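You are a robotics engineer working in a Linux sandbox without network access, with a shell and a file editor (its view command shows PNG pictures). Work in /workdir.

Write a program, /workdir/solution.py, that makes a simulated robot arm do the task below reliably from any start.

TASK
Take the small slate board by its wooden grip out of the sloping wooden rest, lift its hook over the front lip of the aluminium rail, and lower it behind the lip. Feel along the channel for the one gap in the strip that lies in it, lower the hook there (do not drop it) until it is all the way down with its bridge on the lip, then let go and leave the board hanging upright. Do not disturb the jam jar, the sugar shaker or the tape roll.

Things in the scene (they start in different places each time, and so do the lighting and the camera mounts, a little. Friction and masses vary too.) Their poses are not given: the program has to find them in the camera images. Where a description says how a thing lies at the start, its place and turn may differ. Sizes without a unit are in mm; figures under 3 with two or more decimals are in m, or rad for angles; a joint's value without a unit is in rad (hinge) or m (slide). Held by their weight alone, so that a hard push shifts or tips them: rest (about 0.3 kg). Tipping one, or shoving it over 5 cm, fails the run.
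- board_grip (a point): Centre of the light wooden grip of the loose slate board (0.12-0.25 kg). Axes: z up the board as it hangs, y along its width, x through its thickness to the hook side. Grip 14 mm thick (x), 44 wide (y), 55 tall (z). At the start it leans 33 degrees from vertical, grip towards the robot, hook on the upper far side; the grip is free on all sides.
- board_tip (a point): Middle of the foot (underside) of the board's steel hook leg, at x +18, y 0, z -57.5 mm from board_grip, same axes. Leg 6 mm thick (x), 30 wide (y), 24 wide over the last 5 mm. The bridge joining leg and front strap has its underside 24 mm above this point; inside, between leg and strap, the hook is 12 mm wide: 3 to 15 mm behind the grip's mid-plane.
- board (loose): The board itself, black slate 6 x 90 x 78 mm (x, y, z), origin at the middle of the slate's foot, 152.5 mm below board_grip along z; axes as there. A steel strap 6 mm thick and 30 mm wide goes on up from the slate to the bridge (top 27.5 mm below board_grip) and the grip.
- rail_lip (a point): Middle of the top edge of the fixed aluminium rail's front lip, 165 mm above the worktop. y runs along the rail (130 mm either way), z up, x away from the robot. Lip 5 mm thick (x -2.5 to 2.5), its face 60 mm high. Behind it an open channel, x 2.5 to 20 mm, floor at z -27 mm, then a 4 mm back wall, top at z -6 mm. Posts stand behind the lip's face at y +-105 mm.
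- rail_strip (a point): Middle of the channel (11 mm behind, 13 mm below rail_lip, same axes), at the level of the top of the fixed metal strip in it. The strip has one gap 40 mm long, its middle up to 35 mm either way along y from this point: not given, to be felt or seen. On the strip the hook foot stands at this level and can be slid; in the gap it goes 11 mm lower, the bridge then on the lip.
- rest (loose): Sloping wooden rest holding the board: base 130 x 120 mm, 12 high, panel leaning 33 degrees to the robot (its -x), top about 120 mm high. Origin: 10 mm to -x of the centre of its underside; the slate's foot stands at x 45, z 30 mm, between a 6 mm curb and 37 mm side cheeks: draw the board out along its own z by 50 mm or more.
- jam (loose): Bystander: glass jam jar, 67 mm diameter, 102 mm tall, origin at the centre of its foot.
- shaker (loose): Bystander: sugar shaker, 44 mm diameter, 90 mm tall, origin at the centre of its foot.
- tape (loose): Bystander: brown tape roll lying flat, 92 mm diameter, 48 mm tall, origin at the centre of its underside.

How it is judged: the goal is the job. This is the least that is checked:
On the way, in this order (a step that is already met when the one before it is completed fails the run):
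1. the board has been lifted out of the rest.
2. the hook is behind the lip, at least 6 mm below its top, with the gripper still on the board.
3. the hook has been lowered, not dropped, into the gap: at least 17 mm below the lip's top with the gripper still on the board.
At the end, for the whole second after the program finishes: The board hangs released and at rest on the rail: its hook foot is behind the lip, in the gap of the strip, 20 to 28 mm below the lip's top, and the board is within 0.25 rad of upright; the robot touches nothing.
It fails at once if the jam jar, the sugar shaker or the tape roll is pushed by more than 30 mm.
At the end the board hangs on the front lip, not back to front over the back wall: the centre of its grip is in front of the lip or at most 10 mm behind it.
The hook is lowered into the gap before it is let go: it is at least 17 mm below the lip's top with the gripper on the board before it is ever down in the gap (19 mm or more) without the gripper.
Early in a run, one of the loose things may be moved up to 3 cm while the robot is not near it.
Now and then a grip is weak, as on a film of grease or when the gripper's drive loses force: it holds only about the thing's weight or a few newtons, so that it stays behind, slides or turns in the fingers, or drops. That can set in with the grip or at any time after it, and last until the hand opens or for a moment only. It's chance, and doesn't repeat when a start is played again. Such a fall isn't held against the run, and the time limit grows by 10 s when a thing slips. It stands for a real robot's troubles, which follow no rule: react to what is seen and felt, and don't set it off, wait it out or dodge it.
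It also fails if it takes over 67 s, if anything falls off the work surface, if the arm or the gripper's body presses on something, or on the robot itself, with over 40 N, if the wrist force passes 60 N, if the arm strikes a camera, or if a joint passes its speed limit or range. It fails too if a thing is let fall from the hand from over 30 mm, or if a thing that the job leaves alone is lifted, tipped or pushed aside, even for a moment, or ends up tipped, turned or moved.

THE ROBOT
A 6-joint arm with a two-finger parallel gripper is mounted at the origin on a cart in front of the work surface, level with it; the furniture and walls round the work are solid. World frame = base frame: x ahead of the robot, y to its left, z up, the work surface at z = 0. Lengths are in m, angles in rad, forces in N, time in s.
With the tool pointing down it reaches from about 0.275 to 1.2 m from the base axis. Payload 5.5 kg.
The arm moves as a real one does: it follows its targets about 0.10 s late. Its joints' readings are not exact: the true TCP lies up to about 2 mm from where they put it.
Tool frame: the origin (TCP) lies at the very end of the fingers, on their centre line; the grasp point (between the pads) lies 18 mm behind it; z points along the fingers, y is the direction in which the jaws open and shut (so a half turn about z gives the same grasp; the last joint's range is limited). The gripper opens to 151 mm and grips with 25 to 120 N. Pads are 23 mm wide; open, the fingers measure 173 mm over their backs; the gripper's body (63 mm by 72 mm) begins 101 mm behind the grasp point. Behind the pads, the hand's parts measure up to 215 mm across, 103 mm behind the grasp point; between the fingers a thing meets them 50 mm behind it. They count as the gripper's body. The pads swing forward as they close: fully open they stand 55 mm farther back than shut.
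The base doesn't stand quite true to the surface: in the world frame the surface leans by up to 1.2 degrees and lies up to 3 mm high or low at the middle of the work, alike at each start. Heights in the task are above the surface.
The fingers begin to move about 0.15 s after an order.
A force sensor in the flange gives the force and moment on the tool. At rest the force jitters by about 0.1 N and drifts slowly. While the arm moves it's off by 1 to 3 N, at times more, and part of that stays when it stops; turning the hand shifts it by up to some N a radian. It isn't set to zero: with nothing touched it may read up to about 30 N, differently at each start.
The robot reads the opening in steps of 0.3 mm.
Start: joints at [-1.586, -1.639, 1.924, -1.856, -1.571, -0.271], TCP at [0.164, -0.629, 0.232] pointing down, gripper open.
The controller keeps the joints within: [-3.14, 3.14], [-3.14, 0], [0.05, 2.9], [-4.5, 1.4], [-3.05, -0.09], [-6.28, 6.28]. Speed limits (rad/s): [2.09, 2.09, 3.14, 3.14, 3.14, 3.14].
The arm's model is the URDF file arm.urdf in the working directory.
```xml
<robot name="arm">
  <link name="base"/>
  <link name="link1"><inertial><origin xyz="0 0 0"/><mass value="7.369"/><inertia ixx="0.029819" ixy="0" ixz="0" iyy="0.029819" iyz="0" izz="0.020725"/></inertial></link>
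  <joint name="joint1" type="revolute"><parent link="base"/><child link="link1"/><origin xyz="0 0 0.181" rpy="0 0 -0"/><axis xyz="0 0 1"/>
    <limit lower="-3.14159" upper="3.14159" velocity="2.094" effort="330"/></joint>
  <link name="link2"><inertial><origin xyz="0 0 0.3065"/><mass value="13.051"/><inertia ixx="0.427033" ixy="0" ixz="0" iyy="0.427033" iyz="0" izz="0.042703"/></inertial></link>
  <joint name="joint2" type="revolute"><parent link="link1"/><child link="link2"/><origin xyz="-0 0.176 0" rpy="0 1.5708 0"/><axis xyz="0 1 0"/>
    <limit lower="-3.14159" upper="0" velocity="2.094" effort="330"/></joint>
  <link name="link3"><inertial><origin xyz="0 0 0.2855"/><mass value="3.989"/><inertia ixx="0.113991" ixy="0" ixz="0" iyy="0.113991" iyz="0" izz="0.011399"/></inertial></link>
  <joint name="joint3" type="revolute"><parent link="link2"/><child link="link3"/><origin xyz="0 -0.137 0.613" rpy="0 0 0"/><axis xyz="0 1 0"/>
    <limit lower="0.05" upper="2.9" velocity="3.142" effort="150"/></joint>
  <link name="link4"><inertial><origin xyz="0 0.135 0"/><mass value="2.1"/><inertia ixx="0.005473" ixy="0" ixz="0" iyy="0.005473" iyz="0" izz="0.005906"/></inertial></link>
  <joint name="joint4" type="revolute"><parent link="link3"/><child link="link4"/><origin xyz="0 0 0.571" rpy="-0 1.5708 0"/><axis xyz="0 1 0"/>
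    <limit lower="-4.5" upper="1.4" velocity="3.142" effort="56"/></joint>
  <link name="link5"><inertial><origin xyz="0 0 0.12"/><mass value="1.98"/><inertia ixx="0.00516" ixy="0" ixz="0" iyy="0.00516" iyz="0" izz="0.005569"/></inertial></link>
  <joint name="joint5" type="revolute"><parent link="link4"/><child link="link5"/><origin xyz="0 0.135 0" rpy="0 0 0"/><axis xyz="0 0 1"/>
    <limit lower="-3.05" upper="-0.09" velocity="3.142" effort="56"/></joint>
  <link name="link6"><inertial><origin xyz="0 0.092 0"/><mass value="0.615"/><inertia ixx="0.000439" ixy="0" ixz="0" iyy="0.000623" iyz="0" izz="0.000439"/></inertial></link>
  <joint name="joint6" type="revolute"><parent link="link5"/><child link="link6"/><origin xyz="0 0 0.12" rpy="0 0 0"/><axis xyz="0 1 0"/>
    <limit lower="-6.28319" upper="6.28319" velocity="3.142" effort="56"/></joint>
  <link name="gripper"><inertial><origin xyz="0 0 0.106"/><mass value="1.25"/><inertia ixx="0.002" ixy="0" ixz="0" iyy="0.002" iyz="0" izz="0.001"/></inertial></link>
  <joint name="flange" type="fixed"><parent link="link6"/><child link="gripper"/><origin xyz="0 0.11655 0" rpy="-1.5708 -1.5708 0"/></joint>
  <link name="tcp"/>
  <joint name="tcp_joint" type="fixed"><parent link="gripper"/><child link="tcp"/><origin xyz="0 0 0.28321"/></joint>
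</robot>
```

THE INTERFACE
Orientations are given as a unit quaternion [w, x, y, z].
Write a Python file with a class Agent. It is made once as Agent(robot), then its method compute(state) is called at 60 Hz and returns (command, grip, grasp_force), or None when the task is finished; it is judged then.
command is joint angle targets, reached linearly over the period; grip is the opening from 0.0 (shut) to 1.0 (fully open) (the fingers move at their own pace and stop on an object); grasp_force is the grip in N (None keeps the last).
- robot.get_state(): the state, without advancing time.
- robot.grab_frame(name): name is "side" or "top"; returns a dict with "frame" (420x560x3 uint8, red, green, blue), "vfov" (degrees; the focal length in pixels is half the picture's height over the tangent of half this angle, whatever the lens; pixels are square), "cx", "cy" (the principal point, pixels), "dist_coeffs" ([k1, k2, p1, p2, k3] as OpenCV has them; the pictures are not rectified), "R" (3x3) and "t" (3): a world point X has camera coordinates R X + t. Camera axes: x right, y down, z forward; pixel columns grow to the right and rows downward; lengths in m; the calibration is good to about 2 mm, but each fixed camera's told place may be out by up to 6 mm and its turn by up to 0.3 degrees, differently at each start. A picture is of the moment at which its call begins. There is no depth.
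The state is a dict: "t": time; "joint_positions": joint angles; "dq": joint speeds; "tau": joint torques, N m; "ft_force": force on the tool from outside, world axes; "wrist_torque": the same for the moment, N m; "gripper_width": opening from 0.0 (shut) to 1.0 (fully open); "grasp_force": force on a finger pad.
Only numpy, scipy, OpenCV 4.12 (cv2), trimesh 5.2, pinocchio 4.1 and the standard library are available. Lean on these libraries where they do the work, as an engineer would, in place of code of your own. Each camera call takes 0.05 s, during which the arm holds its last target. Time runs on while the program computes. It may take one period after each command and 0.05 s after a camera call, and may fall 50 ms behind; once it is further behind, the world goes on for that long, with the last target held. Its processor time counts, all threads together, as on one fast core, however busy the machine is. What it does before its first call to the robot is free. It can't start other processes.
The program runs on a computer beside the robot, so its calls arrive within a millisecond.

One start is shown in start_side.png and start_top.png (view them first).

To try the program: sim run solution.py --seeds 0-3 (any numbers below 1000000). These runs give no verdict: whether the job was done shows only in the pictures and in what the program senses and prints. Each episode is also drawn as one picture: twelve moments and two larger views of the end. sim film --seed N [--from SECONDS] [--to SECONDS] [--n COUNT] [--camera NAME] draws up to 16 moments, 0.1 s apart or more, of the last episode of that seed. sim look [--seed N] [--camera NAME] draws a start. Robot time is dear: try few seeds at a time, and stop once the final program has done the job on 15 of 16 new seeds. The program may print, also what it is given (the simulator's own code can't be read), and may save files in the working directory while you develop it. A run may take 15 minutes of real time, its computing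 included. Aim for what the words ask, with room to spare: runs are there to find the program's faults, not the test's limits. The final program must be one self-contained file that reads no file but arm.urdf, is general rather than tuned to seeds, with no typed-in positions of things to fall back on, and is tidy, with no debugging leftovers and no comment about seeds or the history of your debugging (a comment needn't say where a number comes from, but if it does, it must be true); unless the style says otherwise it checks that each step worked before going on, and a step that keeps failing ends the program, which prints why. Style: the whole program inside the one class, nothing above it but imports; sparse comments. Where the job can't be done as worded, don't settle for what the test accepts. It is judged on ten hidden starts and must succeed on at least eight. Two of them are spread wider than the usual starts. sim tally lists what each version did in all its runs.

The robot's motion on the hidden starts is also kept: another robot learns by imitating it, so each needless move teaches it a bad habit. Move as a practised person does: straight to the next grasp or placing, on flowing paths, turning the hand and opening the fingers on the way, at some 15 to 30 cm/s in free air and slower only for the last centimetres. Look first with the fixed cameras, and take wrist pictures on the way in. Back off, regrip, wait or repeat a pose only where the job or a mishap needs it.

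View /workdir/start_side.png

View /workdir/start_top.png

```bash
cd /workdir; ls -la; sim --help; sim run --help; sim look --help; sim film --help; nproc; python -V; cat arm.urdf | head -50
```

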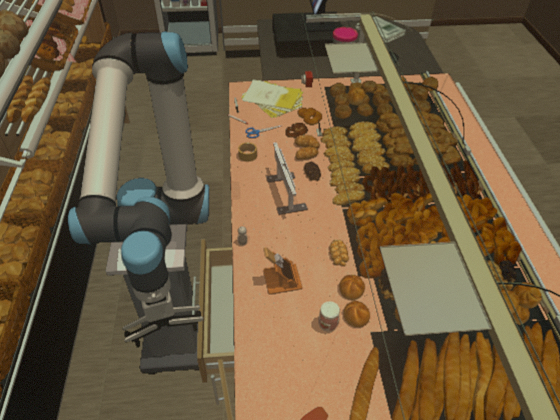

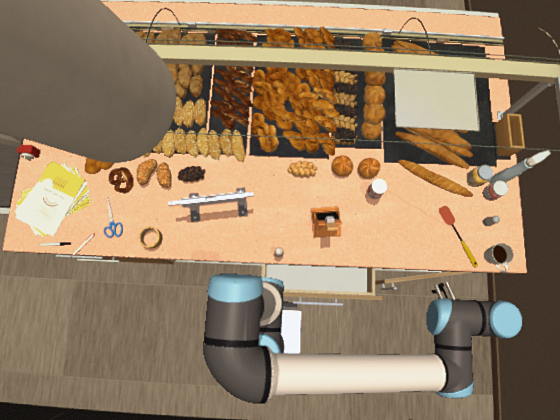

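```text
total 768
drwxr-xr-x  3 agent agent   4096 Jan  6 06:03 .
drwxr-xr-x 23 root  root    4096 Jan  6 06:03 ..
-rw-r--r--  1 agent agent   2863 Jan  1  1970 arm.urdf
drwxr-xr-x  2 agent agent   4096 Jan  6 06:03 pics
-rw-r--r--  1 agent agent 401104 Jan  1  1970 start_side.png
-rw-r--r--  1 agent agent 368476 Jan  1  1970 start_top.png
usage: sim [-h] {run,look,film,tally} ...

positional arguments:
  {run,look,film,tally}

options:
  -h, --help            show this help message and exit
usage: sim run [-h] [--seeds SEEDS] [--film] program

positional arguments:
  program

options:
  -h, --help     show this help message and exit
  --seeds SEEDS
  --film
usage: sim look [-h] [--seed SEED] [--camera CAMERA]

options:
  -h, --help       show this help message and exit
  --seed SEED
  --camera CAMERA
usage: sim film [-h] [--seed SEED] [--from START] [--to STOP] [--n N]
                [--camera CAMERA]

options:
  -h, --help       show this help message and exit
  --seed SEED
  --from START
  --to STOP
  --n N
  --camera CAMERA
4
Python 3.13.15
<robot name="arm">
  <link name="base"/>
  <link name="link1"><inertial><origin xyz="0 0 0"/><mass value="7.369"/><inertia ixx="0.029819" ixy="0" ixz="0" iyy="0.029819" iyz="0" izz="0.020725"/></inertial></link>
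  <joint name="joint1" type="revolute"><parent link="base"/><child link="link1"/><origin xyz="0 0 0.181" rpy="0 0 -0"/><axis xyz="0 0 1"/>
    <limit lower="-3.14159" upper="3.14159" velocity="2.094" effort="330"/></joint>
  <link name="link2"><inertial><origin xyz="0 0 0.3065"/><mass value="13.051"/><inertia ixx="0.427033" ixy="0" ixz="0" iyy="0.427033" iyz="0" izz="0.042703"/></inertial></link>
  <joint name="joint2" type="revolute"><parent link="link1"/><child link="link2"/><origin xyz="-0 0.176 0" rpy="0 1.5708 0"/><axis xyz="0 1 0"/>
    <limit lower="-3.14159" upper="0" velocity="2.094" effort="330"/></joint>
  <link name="link3"><inertial><origin xyz="0 0 0.2855"/><mass value="3.989"/><inertia ixx="0.113991" ixy="0" ixz="0" iyy="0.113991" iyz="0" izz="0.011399"/></inertial></link>
  <joint name="joint3" type="revolute"><parent link="link2"/><child link="link3"/><origin xyz="0 -0.137 0.613" rpy="0 0 0"/><axis xyz="0 1 0"/>
    <limit lower="0.05" upper="2.9" velocity="3.142" effort="150"/></joint>
  <link name="link4"><inertial><origin xyz="0 0.135 0"/><mass value="2.1"/><inertia ixx="0.005473" ixy="0" ixz="0" iyy="0.005473" iyz="0" izz="0.005906"/></inertial></link>
  <joint name="joint4" type="revolute"><parent link="link3"/><child link="link4"/><origin xyz="0 0 0.571" rpy="-0 1.5708 0"/><axis xyz="0 1 0"/>
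    <limit lower="-4.5" upper="1.4" velocity="3.142" effort="56"/></joint>
  <link name="link5"><inertial><origin xyz="0 0 0.12"/><mass value="1.98"/><inertia ixx="0.00516" ixy="0" ixz="0" iyy="0.00516" iyz="0" izz="0.005569"/></inertial></link>
  <joint name="joint5" type="revolute"><parent link="link4"/><child link="link5"/><origin xyz="0 0.135 0" rpy="0 0 0"/><axis xyz="0 0 1"/>
    <limit lower="-3.05" upper="-0.09" velocity="3.142" effort="56"/></joint>
  <link name="link6"><inertial><origin xyz="0 0.092 0"/><mass value="0.615"/><inertia ixx="0.000439" ixy="0" ixz="0" iyy="0.000623" iyz="0" izz="0.000439"/></inertial></link>
  <joint name="joint6" type="revolute"><parent link="link5"/><child link="link6"/><origin xyz="0 0 0.12" rpy="0 0 0"/><axis xyz="0 1 0"/>
    <limit lower="-6.28319" upper="6.28319" velocity="3.142" effort="56"/></joint>
  <link name="gripper"><inertial><origin xyz="0 0 0.106"/><mass value="1.25"/><inertia ixx="0.002" ixy="0" ixz="0" iyy="0.002" iyz="0" izz="0.001"/></inertial></link>
  <joint name="flange" type="fixed"><parent link="link6"/><child link="gripper"/><origin xyz="0 0.11655 0" rpy="-1.5708 -1.5708 0"/></joint>
  <link name="tcp"/>
  <joint name="tcp_joint" type="fixed"><parent link="gripper"/><child link="tcp"/><origin xyz="0 0 0.28321"/></joint>
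</robot>
```

```bash
cd /workdir; ls pics; sim look --seed 1; sim look --seed 2 --camera top; ls -la pics; sim tally
python -c "
import cv2,numpy as np
a=cv2.imread('start_side.png');b=cv2.imread('start_top.png');print(a.shape)
A=cv2.resize(a[130:340,220:380],None,fx=5,fy=5,interpolation=cv2.INTER_CUBIC)
B=cv2.resize(b[160:280,130:400],None,fx=6,fy=6,interpolation=cv2.INTER_CUBIC)
cv2.imwrite('/tmp/A.png',A);cv2.imwrite('/tmp/B.png',B)"
```

View /tmp/A.png

View /tmp/B.png

```text
picture: /workdir/pics/look_1.png
picture: /workdir/pics/look_2.png
total 776
drwxr-xr-x 2 agent agent   4096 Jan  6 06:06 .
drwxr-xr-x 3 agent agent   4096 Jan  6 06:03 ..
-rw-r--r-- 1 agent agent 412356 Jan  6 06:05 look_1.png
-rw-r--r-- 1 agent agent 370930 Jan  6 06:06 look_2.png
no runs yet
(420, 560, 3)
```

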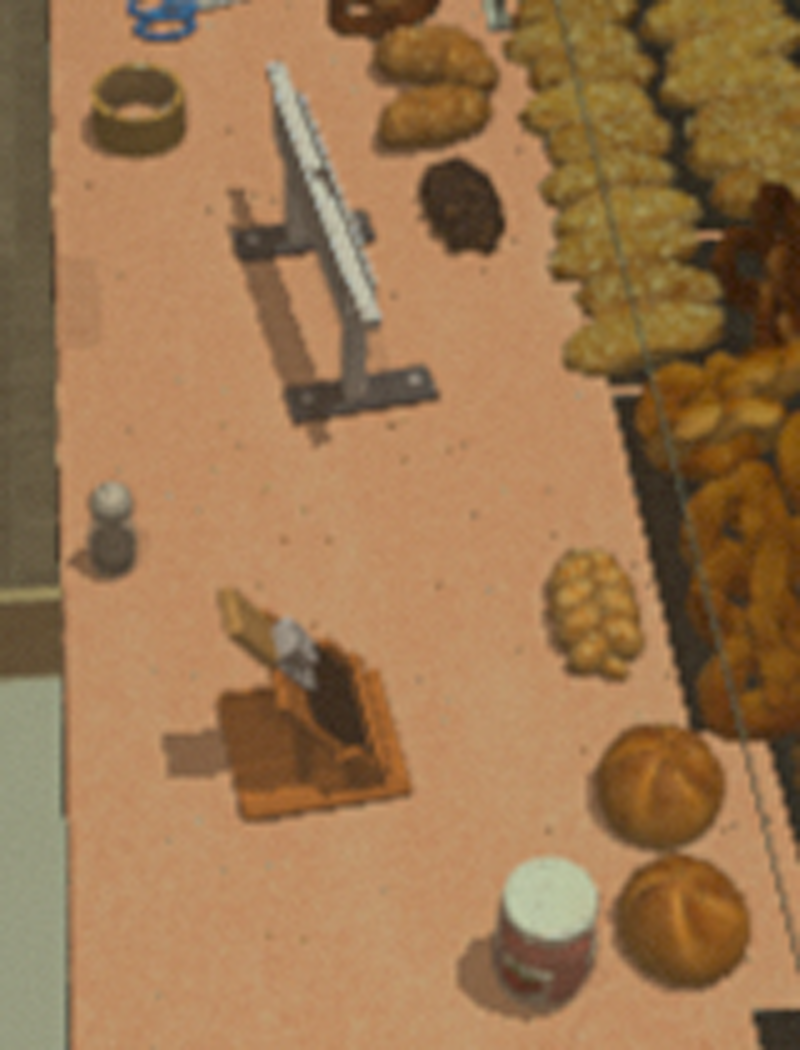

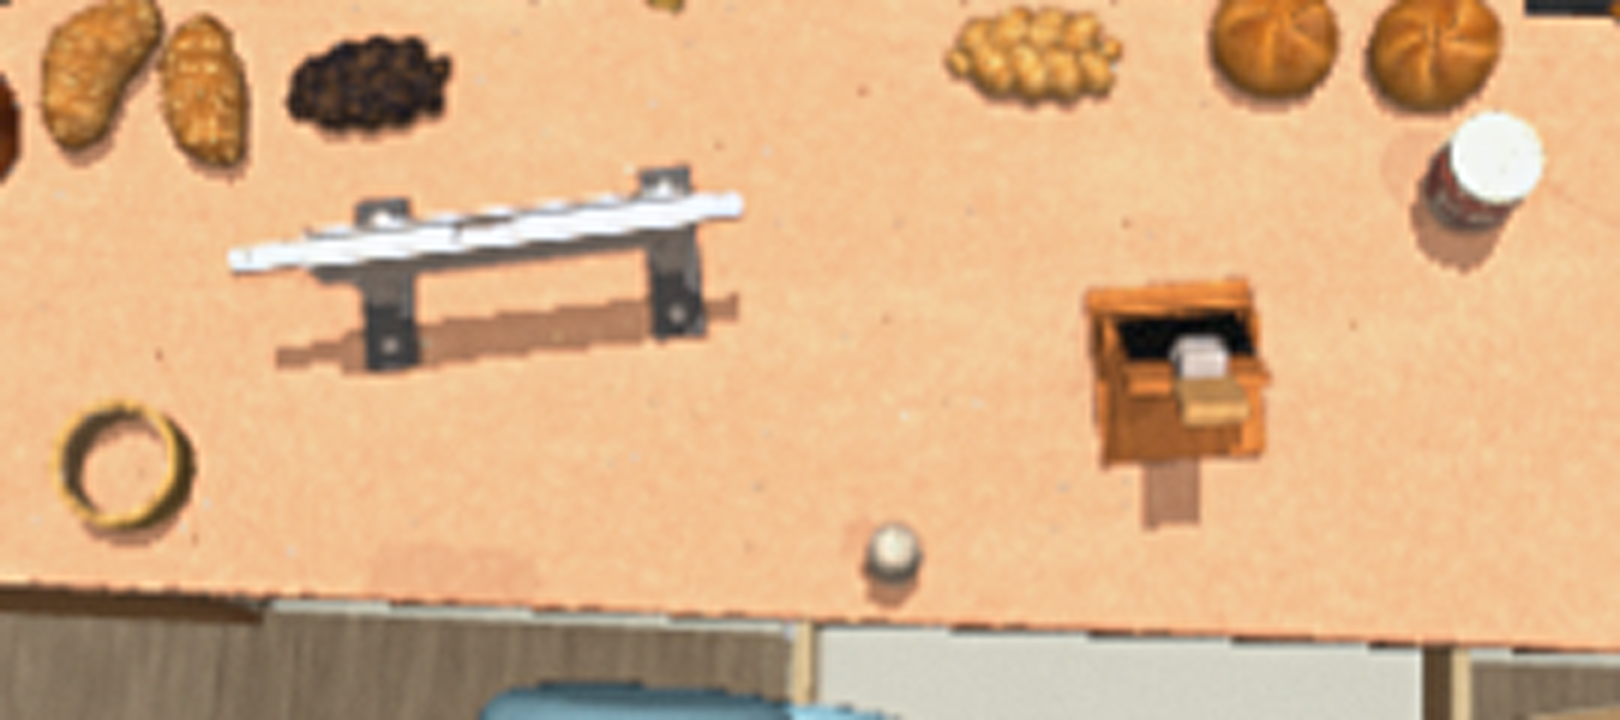

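```bash
cd /workdir; mkdir -p data; cat > grab.py <<'E'
import pickle, time, numpy as np, os
class Agent:
    def __init__(s, robot):
        s.r=robot
    def compute(s, st):
        d={'state':st,'frames':[]}
        for k in range(2):
            d['frames'].append({n:s.r.grab_frame(n) for n in('top','side')})
        i=len(os.listdir('/workdir/data'))
        pickle.dump(d,open(f'/workdir/data/g{i:03d}.pkl','wb'))
        print(i, st)
        for n in('top','side'):
            print({k:v for k,v in d['frames'][0][n].items() if k!='frame'})
        return None
E
time sim run grab.py --seeds 0-1; ls data pics
```

```text
seed 0: ran (1.5 s)
  peaks (forces smoothed over 0.04 s; joint_speed as a share of its limit): {'wrist_N': 0.03, 'joint_speed': 0.0}
  printed:
    1 {'t': 0.0, 'joint_positions': array([-1.58600923, -1.6387049 ,  1.92421755, -1.85629656, -1.57080013,
           -0.271024  ]), 'dq': array([ 0.00123959, -0.00087382, -0.00304672, -0.00125579, -0.00185894,
           -0.00021616]), 'tau': array([-7.92976747e-01, -3.94472669e+01, -4.73304953e+01, -4.56357261e+00,
           -4.44556425e-02,  1.90354836e-03]), 'ft_force': array([  8.1259579 ,  15.77400866, -26.43140973]), 'wrist_torque': array([ 0.54805402, -0.02356143,  0.15524229]), 'grasp_force': 0.0, 'gripper_width': 1.0005039787798409}
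    {'vfov': 57.8088267234351, 'cx': 279.8411105053433, 'cy': 213.14562140276502, 'dist_coeffs': array([-0.05728526,  0.        ,  0.        ,  0.        ,  0.        ]), 'R': array([[ 0.13158184, -0.99129323, -0.00489459],
           [-0.96795964, -0.12741621, -0.21637753],
           [ 0.21386993,  0.03320911, -0.9762975 ]]), 't': array([-0.09532942,  0.5546264 ,  1.52611124])}
    {'vfov': 45.694212421562376, 'cx': 281.8571239996295, 'cy': 216.06577444895436, 'dist_coeffs': array([0.00269017, 0.        , 0.        , 0.        , 0.        ]), 'R': array([[ 0.99398142, -0.10944455, -0.00477795],
           [-0.08106549, -0.70550483, -0.70405349],
           [ 0.07368395,  0.70020341, -0.71013087]]), 't': array([-0.52802596,  0.09500835,  2.03845698])}
seed 1: ran (1.5 s)
  peaks (forces smoothed over 0.04 s; joint_speed as a share of its limit): {'wrist_N': 0.03, 'joint_speed': 0.0}
  printed:
    0 {'t': 0.0, 'joint_positions': array([-1.58599806, -1.63869467,  1.92420197, -1.85630768, -1.57079698,
           -0.27099446]), 'dq': array([-0.00067854,  0.00047833, -0.00263761, -0.00021681,  0.00347863,
            0.00220409]), 'tau': array([-7.91985039e-01, -3.94532637e+01, -4.73282319e+01, -4.56289346e+00,
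           -3.94021216e-02,  4.33296062e-03]), 'ft_force': array([  2.39208721, -14.92665566,  -6.81269705]), 'wrist_torque': array([ 0.04563112, -0.01146279,  0.05257202]), 'grasp_force': 0.0, 'gripper_width': 1.0005039787798409}
    {'vfov': 57.8088267234351, 'cx': 279.8411105053433, 'cy': 213.14562140276502, 'dist_coeffs': array([-0.05728526,  0.        ,  0.        ,  0.        ,  0.        ]), 'R': array([[-0.0186474 , -0.99924851, -0.03398065],
           [-0.98100423,  0.02484933, -0.1923882 ],
           [ 0.19308802,  0.02974763, -0.98073039]]), 't': array([-0.02641255,  0.52949649,  1.5334918 ])}
    {'vfov': 45.694212421562376, 'cx': 281.8571239996295, 'cy': 216.06577444895436, 'dist_coeffs': array([0.00269017, 0.        , 0.        , 0.        , 0.        ]), 'R': array([[ 0.99575044, -0.09198051,  0.00454366],
           [-0.06356385, -0.72214719, -0.6888128 ],
           [ 0.06663854,  0.68559684, -0.72492502]]), 't': array([-0.53489178,  0.06241578,  2.05536897])}
2 run
data:
g000.pkl
g001.pkl

pics:
look_1.png
look_2.png

real	2m36.143s
user	0m0.053s
sys	0m1.392s
```

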